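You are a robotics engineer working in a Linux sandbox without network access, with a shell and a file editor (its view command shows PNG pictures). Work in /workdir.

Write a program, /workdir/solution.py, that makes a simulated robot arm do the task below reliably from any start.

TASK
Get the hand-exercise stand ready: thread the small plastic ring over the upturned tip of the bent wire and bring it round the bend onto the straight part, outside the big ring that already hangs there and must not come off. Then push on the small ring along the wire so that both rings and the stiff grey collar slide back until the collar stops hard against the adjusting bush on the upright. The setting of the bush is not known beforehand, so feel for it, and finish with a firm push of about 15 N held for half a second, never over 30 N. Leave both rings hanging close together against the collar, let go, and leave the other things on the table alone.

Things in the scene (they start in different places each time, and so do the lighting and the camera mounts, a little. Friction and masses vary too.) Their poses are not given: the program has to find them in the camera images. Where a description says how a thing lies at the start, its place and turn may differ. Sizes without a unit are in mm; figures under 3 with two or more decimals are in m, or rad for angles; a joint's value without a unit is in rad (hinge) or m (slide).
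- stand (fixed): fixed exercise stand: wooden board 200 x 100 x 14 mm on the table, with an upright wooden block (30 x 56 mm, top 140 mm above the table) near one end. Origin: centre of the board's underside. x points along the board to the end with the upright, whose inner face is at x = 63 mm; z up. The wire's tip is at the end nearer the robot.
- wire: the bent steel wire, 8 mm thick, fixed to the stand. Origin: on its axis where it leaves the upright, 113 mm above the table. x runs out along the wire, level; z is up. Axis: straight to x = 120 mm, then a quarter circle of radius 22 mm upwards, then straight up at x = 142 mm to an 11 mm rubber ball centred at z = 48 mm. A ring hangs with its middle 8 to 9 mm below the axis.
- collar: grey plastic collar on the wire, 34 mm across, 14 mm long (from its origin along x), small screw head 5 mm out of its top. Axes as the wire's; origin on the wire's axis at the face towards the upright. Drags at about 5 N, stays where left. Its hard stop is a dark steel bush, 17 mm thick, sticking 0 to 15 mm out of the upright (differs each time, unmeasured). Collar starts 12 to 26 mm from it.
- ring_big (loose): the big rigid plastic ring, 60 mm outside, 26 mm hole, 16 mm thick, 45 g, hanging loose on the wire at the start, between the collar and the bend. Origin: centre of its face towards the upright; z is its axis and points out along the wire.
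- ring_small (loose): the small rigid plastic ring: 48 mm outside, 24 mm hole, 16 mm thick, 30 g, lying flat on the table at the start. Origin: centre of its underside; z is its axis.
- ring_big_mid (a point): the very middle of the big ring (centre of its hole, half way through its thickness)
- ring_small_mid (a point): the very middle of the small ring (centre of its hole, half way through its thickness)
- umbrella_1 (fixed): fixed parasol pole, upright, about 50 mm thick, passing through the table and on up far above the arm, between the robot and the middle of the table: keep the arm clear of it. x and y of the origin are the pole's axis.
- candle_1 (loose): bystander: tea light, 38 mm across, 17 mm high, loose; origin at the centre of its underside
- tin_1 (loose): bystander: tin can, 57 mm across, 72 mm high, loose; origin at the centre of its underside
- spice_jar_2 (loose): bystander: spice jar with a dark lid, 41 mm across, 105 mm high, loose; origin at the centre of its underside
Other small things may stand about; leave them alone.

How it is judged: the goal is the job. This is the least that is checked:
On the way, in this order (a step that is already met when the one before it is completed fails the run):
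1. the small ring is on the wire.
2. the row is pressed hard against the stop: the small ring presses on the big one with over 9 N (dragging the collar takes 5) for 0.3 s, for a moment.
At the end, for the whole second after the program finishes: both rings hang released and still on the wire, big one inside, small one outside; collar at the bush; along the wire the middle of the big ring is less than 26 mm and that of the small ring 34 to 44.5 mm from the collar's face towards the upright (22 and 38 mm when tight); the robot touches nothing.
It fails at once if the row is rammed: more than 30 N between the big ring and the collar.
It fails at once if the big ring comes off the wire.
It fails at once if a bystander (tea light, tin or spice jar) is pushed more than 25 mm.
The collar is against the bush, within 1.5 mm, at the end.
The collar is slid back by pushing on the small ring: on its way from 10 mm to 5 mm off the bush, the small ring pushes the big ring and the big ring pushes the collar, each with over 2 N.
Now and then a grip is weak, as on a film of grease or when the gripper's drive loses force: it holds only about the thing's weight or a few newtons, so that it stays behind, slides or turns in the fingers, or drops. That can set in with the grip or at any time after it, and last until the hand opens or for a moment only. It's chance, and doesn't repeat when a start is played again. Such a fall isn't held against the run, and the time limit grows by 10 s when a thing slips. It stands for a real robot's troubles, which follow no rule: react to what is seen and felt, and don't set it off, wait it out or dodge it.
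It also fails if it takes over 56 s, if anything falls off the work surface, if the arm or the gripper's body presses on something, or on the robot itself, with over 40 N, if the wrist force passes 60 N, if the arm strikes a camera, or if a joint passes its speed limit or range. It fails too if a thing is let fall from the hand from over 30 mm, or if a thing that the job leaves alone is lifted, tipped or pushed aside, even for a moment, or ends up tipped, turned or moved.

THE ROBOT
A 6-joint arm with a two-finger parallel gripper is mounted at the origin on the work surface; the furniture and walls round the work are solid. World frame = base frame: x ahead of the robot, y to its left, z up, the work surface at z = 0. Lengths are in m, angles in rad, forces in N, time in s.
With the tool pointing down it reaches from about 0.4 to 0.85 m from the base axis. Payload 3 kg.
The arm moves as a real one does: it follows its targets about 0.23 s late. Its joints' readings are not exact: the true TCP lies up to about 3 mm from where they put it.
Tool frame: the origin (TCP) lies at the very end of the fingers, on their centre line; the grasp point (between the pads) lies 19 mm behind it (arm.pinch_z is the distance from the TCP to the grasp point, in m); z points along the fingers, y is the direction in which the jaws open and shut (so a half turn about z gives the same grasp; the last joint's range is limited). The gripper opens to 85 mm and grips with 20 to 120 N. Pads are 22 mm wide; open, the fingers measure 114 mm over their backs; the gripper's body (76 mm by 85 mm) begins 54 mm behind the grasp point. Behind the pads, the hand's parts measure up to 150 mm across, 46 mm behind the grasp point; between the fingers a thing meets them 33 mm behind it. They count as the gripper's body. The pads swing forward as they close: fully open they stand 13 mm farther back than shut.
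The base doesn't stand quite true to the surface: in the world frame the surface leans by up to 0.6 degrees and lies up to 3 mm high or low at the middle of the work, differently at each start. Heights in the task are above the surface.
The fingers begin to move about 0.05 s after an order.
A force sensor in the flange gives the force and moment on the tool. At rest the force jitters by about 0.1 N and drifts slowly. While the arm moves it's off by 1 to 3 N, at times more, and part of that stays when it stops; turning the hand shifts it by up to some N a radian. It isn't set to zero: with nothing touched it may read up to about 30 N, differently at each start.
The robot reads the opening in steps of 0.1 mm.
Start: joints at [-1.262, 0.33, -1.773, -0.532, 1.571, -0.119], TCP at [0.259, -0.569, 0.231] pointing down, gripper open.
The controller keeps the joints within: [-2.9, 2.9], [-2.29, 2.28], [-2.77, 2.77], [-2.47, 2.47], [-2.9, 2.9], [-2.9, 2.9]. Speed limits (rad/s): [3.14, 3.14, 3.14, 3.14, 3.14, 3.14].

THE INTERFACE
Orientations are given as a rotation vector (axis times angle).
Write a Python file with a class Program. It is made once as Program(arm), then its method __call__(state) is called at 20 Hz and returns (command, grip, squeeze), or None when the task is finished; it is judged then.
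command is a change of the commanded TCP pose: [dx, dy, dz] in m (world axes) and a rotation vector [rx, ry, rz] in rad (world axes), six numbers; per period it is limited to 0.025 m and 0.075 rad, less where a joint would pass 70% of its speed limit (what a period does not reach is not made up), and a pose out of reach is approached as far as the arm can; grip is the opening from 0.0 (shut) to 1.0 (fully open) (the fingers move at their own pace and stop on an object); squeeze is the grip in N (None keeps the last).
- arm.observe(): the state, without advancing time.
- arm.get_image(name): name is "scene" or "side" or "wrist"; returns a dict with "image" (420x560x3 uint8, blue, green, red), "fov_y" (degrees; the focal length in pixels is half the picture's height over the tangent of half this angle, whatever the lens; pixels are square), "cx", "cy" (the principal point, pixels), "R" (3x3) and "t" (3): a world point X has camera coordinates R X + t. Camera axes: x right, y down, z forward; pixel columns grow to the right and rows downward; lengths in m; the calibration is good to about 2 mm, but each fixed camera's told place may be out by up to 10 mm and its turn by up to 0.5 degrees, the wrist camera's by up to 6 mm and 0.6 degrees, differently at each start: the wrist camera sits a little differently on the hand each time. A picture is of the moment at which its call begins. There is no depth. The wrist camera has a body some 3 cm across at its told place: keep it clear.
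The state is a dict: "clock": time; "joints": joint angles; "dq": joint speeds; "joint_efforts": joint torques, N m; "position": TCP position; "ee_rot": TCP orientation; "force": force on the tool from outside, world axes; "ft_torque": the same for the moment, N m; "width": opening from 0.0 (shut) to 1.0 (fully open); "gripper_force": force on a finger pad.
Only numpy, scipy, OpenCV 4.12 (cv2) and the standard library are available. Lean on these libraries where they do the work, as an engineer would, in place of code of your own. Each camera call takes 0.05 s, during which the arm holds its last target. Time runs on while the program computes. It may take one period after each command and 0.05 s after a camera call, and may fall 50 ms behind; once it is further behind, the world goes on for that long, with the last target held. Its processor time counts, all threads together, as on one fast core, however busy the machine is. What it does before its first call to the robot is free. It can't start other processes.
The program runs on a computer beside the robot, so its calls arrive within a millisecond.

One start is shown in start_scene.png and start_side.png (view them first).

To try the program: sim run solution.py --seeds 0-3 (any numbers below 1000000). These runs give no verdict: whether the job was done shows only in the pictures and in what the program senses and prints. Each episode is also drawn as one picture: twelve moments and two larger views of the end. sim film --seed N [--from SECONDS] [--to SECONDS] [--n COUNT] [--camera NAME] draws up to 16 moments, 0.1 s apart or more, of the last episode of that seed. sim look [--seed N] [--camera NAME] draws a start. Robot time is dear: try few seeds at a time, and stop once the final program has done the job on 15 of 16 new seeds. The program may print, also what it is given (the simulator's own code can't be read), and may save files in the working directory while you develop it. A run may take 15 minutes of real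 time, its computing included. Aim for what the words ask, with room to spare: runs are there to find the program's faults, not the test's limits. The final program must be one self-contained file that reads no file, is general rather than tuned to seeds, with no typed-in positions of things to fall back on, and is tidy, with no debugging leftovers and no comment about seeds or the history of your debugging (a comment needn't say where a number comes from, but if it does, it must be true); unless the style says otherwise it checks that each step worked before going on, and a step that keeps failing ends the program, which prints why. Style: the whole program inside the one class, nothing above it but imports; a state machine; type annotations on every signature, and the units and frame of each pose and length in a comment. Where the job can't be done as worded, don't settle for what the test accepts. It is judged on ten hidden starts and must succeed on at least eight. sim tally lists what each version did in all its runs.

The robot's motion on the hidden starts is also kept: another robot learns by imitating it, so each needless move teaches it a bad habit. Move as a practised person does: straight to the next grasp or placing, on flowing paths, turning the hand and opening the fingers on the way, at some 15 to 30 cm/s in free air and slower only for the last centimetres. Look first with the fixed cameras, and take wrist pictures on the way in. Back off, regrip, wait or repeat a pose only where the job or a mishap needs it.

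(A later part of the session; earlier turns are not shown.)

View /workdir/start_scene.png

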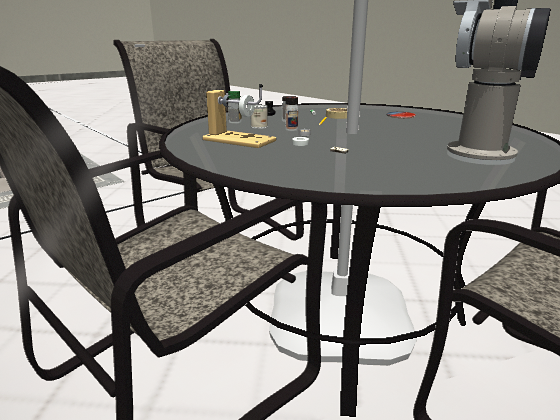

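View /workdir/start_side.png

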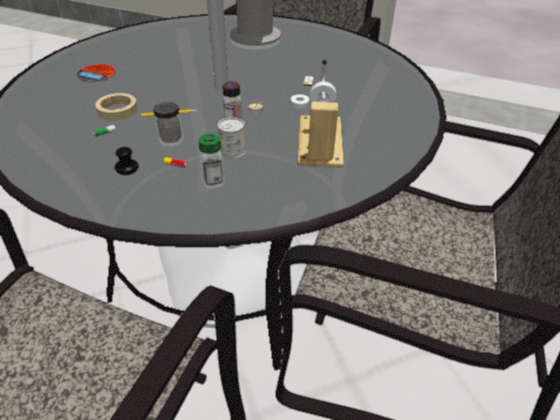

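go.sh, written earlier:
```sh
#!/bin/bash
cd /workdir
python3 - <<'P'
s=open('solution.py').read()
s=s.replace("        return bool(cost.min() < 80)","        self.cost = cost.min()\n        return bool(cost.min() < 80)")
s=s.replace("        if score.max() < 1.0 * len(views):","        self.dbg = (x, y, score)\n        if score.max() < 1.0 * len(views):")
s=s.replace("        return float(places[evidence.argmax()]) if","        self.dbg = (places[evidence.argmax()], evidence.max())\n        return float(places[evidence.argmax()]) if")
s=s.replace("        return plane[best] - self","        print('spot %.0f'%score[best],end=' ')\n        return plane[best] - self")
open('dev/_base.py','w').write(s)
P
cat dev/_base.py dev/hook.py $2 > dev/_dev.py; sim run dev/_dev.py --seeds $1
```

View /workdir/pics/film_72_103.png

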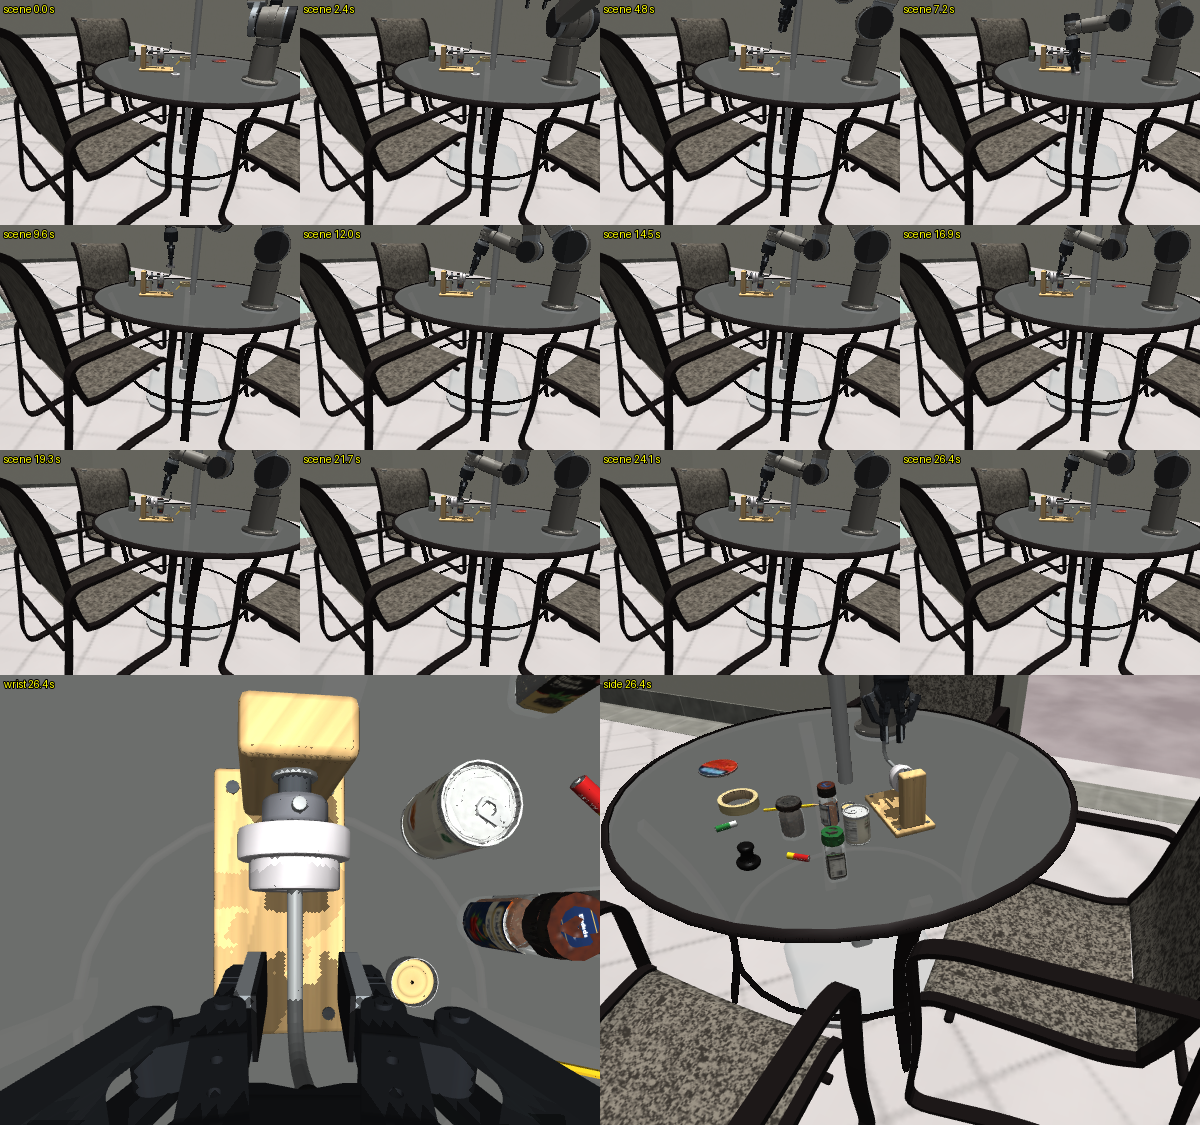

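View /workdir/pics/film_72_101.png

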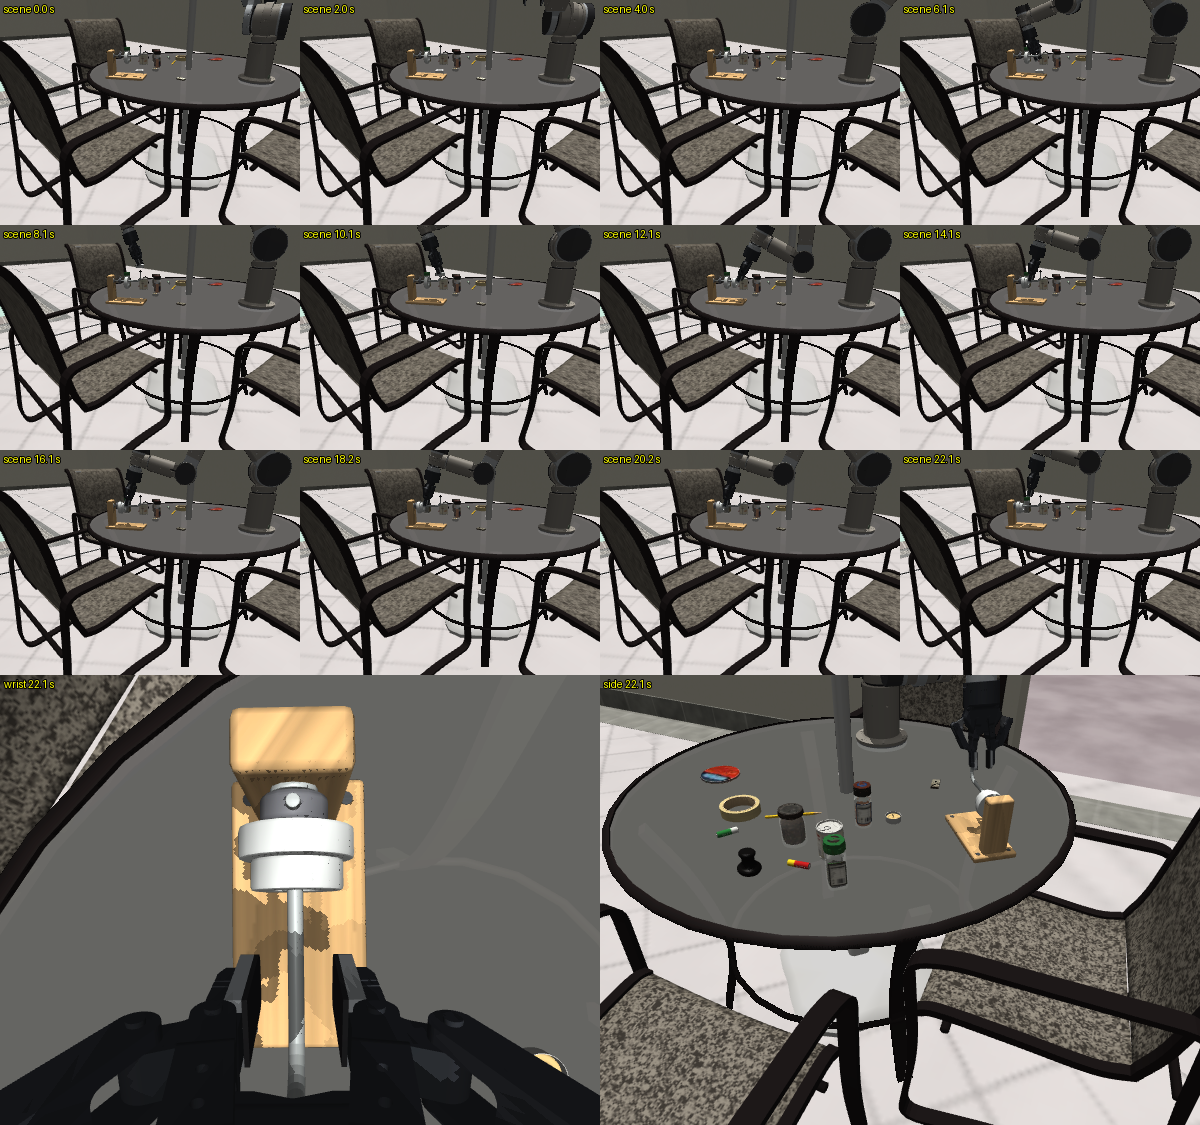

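```bash
cd /workdir/dev; rm ../data/[vr]_*; ./go.sh 103 | grep -v "drawn\|printed"; T=$(ls ../data/r_* | sed 's/.*r_//;s/.pkl//'); python3 log.py $T; python3 log.py $T 15 27 2
```

View /workdir/pics/a.png

```text
seed 103: ran (26.45 s)
  peaks (forces smoothed over 0.04 s; joint_speed as a share of its limit): {'wrist_N': 15.6, 'joint_speed': 0.41}
    P [0.37 0.08] 21/14 spot 125 0.20 fold | P [0.372 0.076] 30/18 2.85 approach | spot 98  e6.8 spot 94  e6.9 spot 95  e7.1 P [0.376 0.078] 54/20 P [0.378 0.078] 42/13 
     plan [('lean', 10), ('roll', 6), ('entry', 7), ('bend_p', 22), ('push_p', 16), ('push_r', 7), ('headin', 23)] cost 3.0 cgap 0.023 ring [0.3139 0.2883 0.0038] pole [0.378 0.078]
    4.25 grasp |  e4.1 6.80 carry | [-0.001   0.0026  0.1669] e3.9 [-0.001   0.0025  0.1715] e3.9 exp [-0.0012  0.0014  0.1745] 8.55 thread | 11.50 release | hang [ 0.104 11.874] 12.90 slide | 15.05 press | 17.30 withdraw | hang [ 0.057 12.647] 20.35 slide | 21.45 press | 23.65 withdraw | hang [ 0.051 12.487] Done: the row was pressed against the bush, and both rings hang at the collar.
    25.10 None | 
     thread F 3.3 slide F 6.1 press [ 4.9  7.8 11.5 13.8 14.8 14.8 14.6 14.6 14.6 14.7] Fz 3.7 x 0.0557 after -1.0 tag 525053 pole gap 0.018 cpu max 0.066
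1 run
15.05 press    [71.7  3.9  1.5] [ 1.7 -0.8 -6.6] F [5.5 0.4 1.3] w 27.0 g 3 fx 61.08 [ 0. -0.  0.]
15.15 press    [71.1  3.8  1.5] [ 2.  -0.8 -6.6] F [5.5 0.3 1.5] w 27.0 g 3 fx 60.48 [ 0. -0.  0.]
15.25 press    [70.6  3.8  1.5] [ 2.1 -0.8 -6.6] F [ 5.6 -0.3  1.3] w 27.0 g 3 fx 60.00 [ 0. -0.  0.]
15.35 press    [70.2  3.8  1.5] [ 2.2 -0.8 -6.6] F [5.3 0.2 0.5] w 27.0 g 3 fx 59.58 [ 0. -0.  0.]
15.45 press    [69.8  3.8  1.5] [ 2.2 -0.8 -6.6] F [ 5.8 -0.2  1. ] w 27.0 g 3 fx 59.21 [ 0. -0.  0.]
15.55 press    [69.4  3.8  1.5] [ 2.2 -0.8 -6.6] F [ 5.4 -0.3  1. ] w 27.0 g 3 fx 58.84 [ 0. -0.  0.]
15.65 press    [69.   3.8  1.5] [ 2.2 -0.8 -6.6] F [5.2 0.3 1.2] w 27.0 g 3 fx 58.48 [ 0. -0.  0.]
15.75 press    [68.7  3.8  1.6] [ 2.2 -0.8 -6.6] F [4.9 0.5 1.1] w 27.0 g 3 fx 58.12 [ 0. -0.  0.]
15.85 press    [68.3  3.8  1.6] [ 2.2 -0.8 -6.5] F [4.8 0.6 1. ] w 27.0 g 3 fx 57.77 [ 0. -0.  0.]
15.95 press    [68.   3.8  1.6] [ 2.2 -0.8 -6.6] F [5.  0.5 0.9] w 27.0 g 3 fx 57.40 [ 0. -0.  0.]
16.05 press    [67.6  3.8  1.6] [ 2.2 -0.8 -6.5] F [5.2 0.5 0.9] w 27.0 g 3 fx 57.05 [ 0. -0.  0.]
16.15 press    [67.3  3.8  1.6] [ 2.2 -0.8 -6.5] F [4.8 0.1 1.1] w 27.0 g 3 fx 56.69 [ 0. -0.  0.]
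16.25 press    [66.9  3.8  1.6] [ 2.1 -0.8 -6.5] F [5.6 0.1 1.4] w 27.0 g 3 fx 56.36 [ 0. -0.  0.]
16.35 press    [66.8  3.9  1.5] [ 2.1 -0.9 -6.4] F [8.5 0.6 2.1] w 27.0 g 5 fx 56.18 [ 0. -0.  0.]
16.45 press    [66.6  4.1  1.4] [ 2.2 -1.  -6.3] F [11.1  0.3  2.8] w 27.0 g 6 fx 56.01 [ 0. -0.  0.]
16.55 press    [66.5  4.1  1.4] [ 2.4 -1.1 -6.3] F [13.1 -0.1  3.8] w 27.0 g 7 fx 55.89 [ 0. -0.  0.]
16.65 press    [66.4  4.2  1.4] [ 2.5 -1.1 -6.3] F [14.3 -0.   4.2] w 27.0 g 8 fx 55.83 [ 0. -0.  0.]
16.75 press    [66.4  4.2  1.3] [ 2.5 -1.2 -6.3] F [14.4 -0.1  4.6] w 27.0 g 8 fx 55.81 [ 0. -0.  0.]
16.85 press    [66.4  4.2  1.3] [ 2.5 -1.2 -6.2] F [14.7 -0.3  4.7] w 27.0 g 8 fx 55.82 [ 0. -0.  0.]
16.95 press    [66.4  4.2  1.3] [ 2.4 -1.2 -6.2] F [14.3 -0.2  4.5] w 27.0 g 8 fx 55.82 [ 0. -0.  0.]
17.05 press    [66.4  4.2  1.3] [ 2.4 -1.2 -6.2] F [14.6 -0.1  4.5] w 27.0 g 8 fx 55.82 [ 0. -0.  0.]
17.15 press    [66.4  4.2  1.3] [ 2.4 -1.2 -6.2] F [14.5 -0.4  4.5] w 27.0 g 8 fx 55.81 [ 0. -0.  0.]
17.25 press    [66.4  4.2  1.3] [ 2.3 -1.2 -6.2] F [14.3 -0.2  4.2] w 27.0 g 8 fx 55.82 [ 0. -0.  0.]
17.35 withdraw [66.4  4.2  1.3] [ 5.  -1.1 -6.2] F [14.3 -0.   4.6] w 27.0 g 8 fx 55.81 [ 0. -0.  0.]
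17.45 withdraw [66.4  4.2  1.3] [ 9.3 -1.1 -6.3] F [14.3 -0.1  4.4] w 27.0 g 8 fx 55.82 [ 0. -0.  0.]
17.55 withdraw [66.4  4.2  1.3] [14.3 -1.3 -5. ] F [14.3 -0.2  4.3] w 27.0 g 8 fx 55.82 [ 0. -0.  0.]
17.65 withdraw [67.9  3.4  0.6] [16.3 -1.4  3.6] F [-1.2  0.5  1.3] w 27.0 g 1 fx 57.33 [ 0. -0.  0.]
17.75 withdraw [72.6  1.4 -0.1] [15.  -0.8 17.6] F [-2.   2.1  0.3] w 27.0 g 1 fx 62.01 [ 0. -0.  0.]
17.85 withdraw [76.   1.2  7.7] [15.7 -2.3 23.8] F [-0.6 -1.  -0.5] w 27.0 g 0 fx 65.44 [ 0. -0.  0.]
17.95 withdraw [79.5  0.7 18.1] [15.  -3.1 21.9] F [-1.7 -0.1 -0.5] w 27.0 g 0 fx 68.96 [ 0. -0.  0.]
18.05 withdraw [83.  -0.4 29.6] [12.5 -2.4 13.2] F [-1.1 -0.1 -0.5] w 27.0 g 0 fx 72.49 [ 0. -0.  0.]
18.15 withdraw [86.1 -1.6 39.3] [ 9.4 -1.2  3.5] F [-0.5 -0.4 -0.1] w 27.0 g 0 fx 75.53 [ 0. -0.  0.]
18.25 withdraw [88.4 -2.5 45. ] [ 7.1 -0.3 -2.2] F [-0.6 -0.5 -0.6] w 27.0 g 0 fx 77.83 [ 0. -0.  0.]
18.35 withdraw [90.1 -2.7 47.5] [ 5.4 -0.1 -4.7] F [-1.4  0.1 -0.1] w 27.0 g 0 fx 79.55 [ 0. -0.  0.]
18.45 withdraw [91.1 -2.5 48.7] [ 4.5 -0.3 -5.9] F [-0.8 -0.2  0.3] w 27.0 g 0 fx 80.50 [ 0. -0.  0.]
18.55 withdraw [91.6 -2.4 49.1] [ 3.9 -0.4 -6.3] F [-1.3 -0.1  0.4] w 27.0 g 0 fx 81.02 [ 0. -0.  0.]
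18.65 withdraw [91.8 -2.3 49.3] [ 3.7 -0.5 -6.5] F [-0.9 -0.6  0.5] w 27.0 g 0 fx 81.28 [ 0. -0.  0.]
18.75 withdraw [92.  -2.2 49.4] [ 3.4 -0.4 -7.3] F [-1.4 -0.4  0.6] w 27.0 g 0 fx 81.41 [ 0. -0.  0.]
18.90 withdraw [92.1 -2.2 49.4] [  2.    0.6 -13.9] F [-1.1 -0.5  0.3] w 27.0 g 0 fx 81.49 [ 0. -0.  0.]
19.00 withdraw [92.1 -2.2 49.2] [  0.8   1.4 -19.5] F [-1.2 -0.9  1.6] w 27.0 g 0 fx 81.53 [ 0. -0.  0.]
19.10 withdraw [92.  -2.  45.5] [  0.    2.  -21.6] F [-1.  -0.5  0.2] w 27.0 g 0 fx 81.41 [ 0. -0.  0.]
19.20 withdraw [91.7 -1.5 39.6] [ -0.5   2.3 -21.7] F [-1.3 -0.6  0.9] w 27.0 g 0 fx 81.15 [ 0. -0.  0.]
19.30 withdraw [91.7 -1.2 32.8] [ -1.1   2.6 -20.8] F [-0.3 -1.2 -0.4] w 27.0 g 0 fx 81.09 [ 0. -0.  0.]
19.40 withdraw [90.1 -0.1 27.4] [ -0.    2.1 -21.3] F [-1.1 -0.6  0.5] w 27.0 g 0 fx 79.50 [ 0. -0.  0.]
19.50 withdraw [88.7  1.  22. ] [  1.    1.6 -21.9] F [-0.7 -0.5  0.8] w 27.0 g 0 fx 78.09 [ 0. -0.  0.]
19.60 withdraw [87.6  1.8 16.3] [  1.8   1.2 -21.5] F [-0.3 -0.1  0.5] w 27.0 g 0 fx 77.06 [ 0. -0.  0.]
19.70 withdraw [86.9  2.5 10.6] [  2.5   0.5 -16.5] F [-0.9 -0.3  0.3] w 27.0 g 0 fx 76.33 [ 0. -0.  0.]
19.80 withdraw [86.5  3.   5.6] [  2.9   0.  -11.6] F [-0.6  0.1  0.2] w 27.0 g 0 fx 75.90 [ 0. -0.  0.]
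19.90 withdraw [86.3  3.3  2.8] [ 3.1 -0.3 -8.7] F [-1.  -0.2  0.7] w 27.0 g 0 fx 75.68 [ 0. -0.  0.]
20.00 withdraw [86.1  3.4  1.5] [ 3.3 -0.4 -7.5] F [-1.1 -0.6  0.5] w 27.0 g 0 fx 75.55 [ 0. -0.  0.]
20.10 withdraw [86.   3.5  1. ] [ 3.4 -0.5 -7. ] F [-1.1  0.   0.7] w 27.0 g 0 fx 75.47 [ 0. -0.  0.]
20.20 withdraw [86.   3.5  0.9] [ 3.4 -0.5 -6.8] F [-0.6 -0.1  0.6] w 27.0 g 0 fx 75.43 [ 0. -0.  0.]
20.30 withdraw [86.   3.5  0.8] [ 3.4 -0.5 -6.7] F [-0.1  0.1  0.4] w 27.0 g 0 fx 75.41 [ 0. -0.  0.]
20.40 slide    [86.   3.6  0.7] [ 1.2 -0.5 -6.6] F [-0.6  0.2  0.2] w 27.0 g 0 fx 75.41 [0. 0. 0.]
20.50 slide    [85.7  3.7  0.9] [-1.6 -0.7 -6.6] F [-0.5  0.1  0.5] w 27.0 g 0 fx 75.12 [0. 0. 0.]
20.60 slide    [84.1  4.5  2. ] [-2.5 -1.5 -7.6] F [-0.1 -0.1 -0.1] w 27.0 g 0 fx 73.50 [0. 0. 0.]
20.70 slide    [81.8  5.7  3. ] [-2.2 -2.7 -8.4] F [-1.2 -0.5  0.2] w 27.0 g 0 fx 71.22 [0. 0. 0.]
20.80 slide    [80.2  6.5  2.2] [-2.2 -3.5 -7.6] F [-0.3 -0.1  0.3] w 27.0 g 0 fx 69.60 [0. 0. 0.]
20.90 slide    [78.   5.9  1.9] [-1.3 -2.8 -7.2] F [ 0.1 -0.5  0.2] w 27.0 g 0 fx 67.44 [0. 0. 0.]
21.00 slide    [76.   4.8  1.7] [-0.3 -1.8 -6.9] F [-0.6 -0.1  0.4] w 27.0 g 0 fx 65.41 [0. 0. 0.]
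21.10 slide    [74.3  4.   1.6] [ 0.7 -0.9 -6.8] F [-0.3 -0.3  0.5] w 27.0 g 0 fx 63.70 [0. 0. 0.]
21.20 slide    [73.   3.6  1.5] [ 1.3 -0.5 -6.7] F [-0.6  0.3 -0.4] w 27.0 g 0 fx 62.45 [0. 0. 0.]
21.30 slide    [72.1  3.5  1.5] [ 1.7 -0.5 -6.7] F [-0.1  0.8  0.1] w 27.0 g 0 fx 61.54 [0. 0. 0.]
21.40 slide    [71.4  3.5  1.5] [ 2.1 -0.4 -6.6] F [ 0.3  0.4 -0.7] w 27.0 g 0 fx 60.79 [0. 0. 0.]
21.50 press    [70.8  3.5  1.5] [ 2.3 -0.4 -6.6] F [-0.  -0.3 -0.8] w 27.0 g 0 fx 60.21 [0. 0. 0.]
21.60 press    [70.3  3.5  1.5] [ 2.4 -0.4 -6.6] F [ 0.2  0.1 -0.8] w 27.0 g 0 fx 59.75 [0. 0. 0.]
21.70 press    [69.9  3.5  1.5] [ 2.4 -0.5 -6.6] F [ 0.   0.4 -0.5] w 27.0 g 0 fx 59.35 [0. 0. 0.]
21.80 press    [69.5  3.5  1.5] [ 2.4 -0.5 -6.6] F [0.4 0.1 0.1] w 27.0 g 0 fx 58.97 [0. 0. 0.]
21.90 press    [69.2  3.5  1.5] [ 2.4 -0.5 -6.6] F [ 0.7 -0.7 -0.4] w 27.0 g 0 fx 58.61 [0. 0. 0.]
22.00 press    [68.8  3.5  1.5] [ 2.4 -0.5 -6.6] F [ 0.3 -0.4 -0.1] w 27.0 g 0 fx 58.25 [0. 0. 0.]
22.10 press    [68.5  3.5  1.5] [ 2.4 -0.5 -6.6] F [ 0.4 -0.8 -0.1] w 27.0 g 0 fx 57.90 [0. 0. 0.]
22.20 press    [68.1  3.6  1.6] [ 2.4 -0.5 -6.6] F [ 0.4 -0.4  0.1] w 27.0 g 0 fx 57.54 [0. 0. 0.]
22.30 press    [67.8  3.6  1.6] [ 2.4 -0.5 -6.6] F [ 0.8 -0.8  0.2] w 27.0 g 0 fx 57.18 [0. 0. 0.]
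22.40 press    [67.4  3.6  1.6] [ 2.4 -0.5 -6.6] F [ 0.8 -0.9  0.3] w 27.0 g 0 fx 56.82 [0. 0. 0.]
22.50 press    [67.1  3.6  1.6] [ 2.4 -0.5 -6.6] F [ 1.2 -1.1 -0.3] w 27.0 g 0 fx 56.49 [0. 0. 0.]
22.60 press    [66.8  3.6  1.5] [ 2.3 -0.6 -6.5] F [ 3.1 -0.9  0.5] w 27.0 g 2 fx 56.27 [0. 0. 0.]
22.70 press    [66.6  3.7  1.4] [ 2.1 -0.7 -6.3] F [ 6.  -1.1  1.3] w 27.0 g 3 fx 56.08 [0. 0. 0.]
22.80 press    [66.5  3.8  1.3] [ 2.1 -0.7 -6.2] F [ 9.4 -1.3  2.6] w 27.0 g 5 fx 55.91 [0. 0. 0.]
22.90 press    [66.3  3.8  1.2] [ 2.4 -0.8 -6.1] F [12.7 -2.2  3.9] w 27.0 g 7 fx 55.77 [0. 0. 0.]
23.00 press    [66.3  3.8  1.1] [ 2.6 -0.8 -6.1] F [14.6 -2.5  4.7] w 27.0 g 7 fx 55.70 [0. 0. 0.]
23.10 press    [66.3  3.8  1.1] [ 2.6 -0.8 -6. ] F [14.5 -2.4  4.6] w 27.0 g 8 fx 55.69 [0. 0. 0.]
23.20 press    [66.3  3.8  1.1] [ 2.6 -0.8 -6. ] F [14.7 -2.4  4.3] w 27.0 g 8 fx 55.70 [0. 0. 0.]
23.30 press    [66.3  3.8  1.1] [ 2.6 -0.8 -6. ] F [14.6 -2.1  4.6] w 27.0 g 8 fx 55.70 [0. 0. 0.]
23.40 press    [66.3  3.8  1.1] [ 2.5 -0.8 -6. ] F [14.5 -2.6  4.4] w 27.0 g 8 fx 55.69 [0. 0. 0.]
23.50 press    [66.3  3.8  1.1] [ 2.5 -0.8 -6. ] F [14.8 -2.5  4.6] w 27.0 g 8 fx 55.70 [0. 0. 0.]
23.60 press    [66.3  3.8  1.1] [ 2.5 -0.8 -6. ] F [14.6 -2.6  4.3] w 27.0 g 8 fx 55.69 [0. 0. 0.]
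23.70 withdraw [66.3  3.8  1.1] [ 5.2 -0.8 -6. ] F [14.5 -2.4  4.5] w 27.0 g 8 fx 55.70 [0. 0. 0.]
23.80 withdraw [66.3  3.8  1.1] [ 9.5 -0.8 -6.1] F [14.5 -2.4  4.7] w 27.0 g 8 fx 55.69 [0. 0. 0.]
23.90 withdraw [66.3  3.8  1.1] [14.4 -0.9 -4.8] F [14.6 -2.3  4.5] w 27.0 g 8 fx 55.70 [0. 0. 0.]
24.00 withdraw [68.   2.9  0.2] [16.3 -0.9  4.1] F [-0.5 -0.4  0.1] w 27.0 g 0 fx 57.43 [0. 0. 0.]
24.10 withdraw [72.7  1.  -0.3] [15.  -0.4 17.8] F [-1.3  0.3 -1. ] w 27.0 g 0 fx 62.08 [0. 0. 0.]
24.20 withdraw [76.2  1.5  7.7] [15.5 -2.6 23.8] F [-1.4 -0.3 -0.1] w 27.0 g 0 fx 65.62 [0. 0. 0.]
24.30 withdraw [79.6  0.9 18.2] [14.9 -3.3 21.8] F [-1.1 -0.8 -1.2] w 27.0 g 0 fx 69.06 [0. 0. 0.]
24.40 withdraw [83.2 -0.2 29.7] [12.4 -2.6 13.1] F [-0.2  0.3 -0.6] w 27.0 g 0 fx 72.59 [0. 0. 0.]
24.50 withdraw [86.2 -1.4 39.3] [ 9.4 -1.4  3.5] F [-1.  -0.9  0. ] w 27.0 g 0 fx 75.64 [0. 0. 0.]
24.60 withdraw [88.5 -2.3 45. ] [ 7.1 -0.5 -2.2] F [-0.9 -0.  -0.6] w 27.0 g 0 fx 77.93 [0. 0. 0.]
24.70 withdraw [90.2 -2.6 47.6] [ 5.4 -0.3 -4.8] F [-0.6 -0.3 -0.7] w 27.0 g 0 fx 79.63 [0. 0. 0.]
24.80 withdraw [91.1 -2.5 48.7] [ 4.4 -0.3 -5.9] F [-1.  -0.7 -0.1] w 27.0 g 0 fx 80.57 [0. 0. 0.]
24.90 withdraw [91.6 -2.3 49.2] [ 3.9 -0.5 -6.4] F [-0.9 -0.6  0.1] w 27.0 g 0 fx 81.06 [0. 0. 0.]
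25.00 withdraw [91.9 -2.3 49.3] [ 3.7 -0.5 -6.5] F [-0.9 -0.6  0.3] w 27.0 g 0 fx 81.32 [0. 0. 0.]
25.10 None     [92.  -2.2 49.4] [ 3.5 -0.6 -6.6] F [-1.  -0.6  0.3] w 27.0 g 0 fx 81.45 [0. 0. 0.]
```

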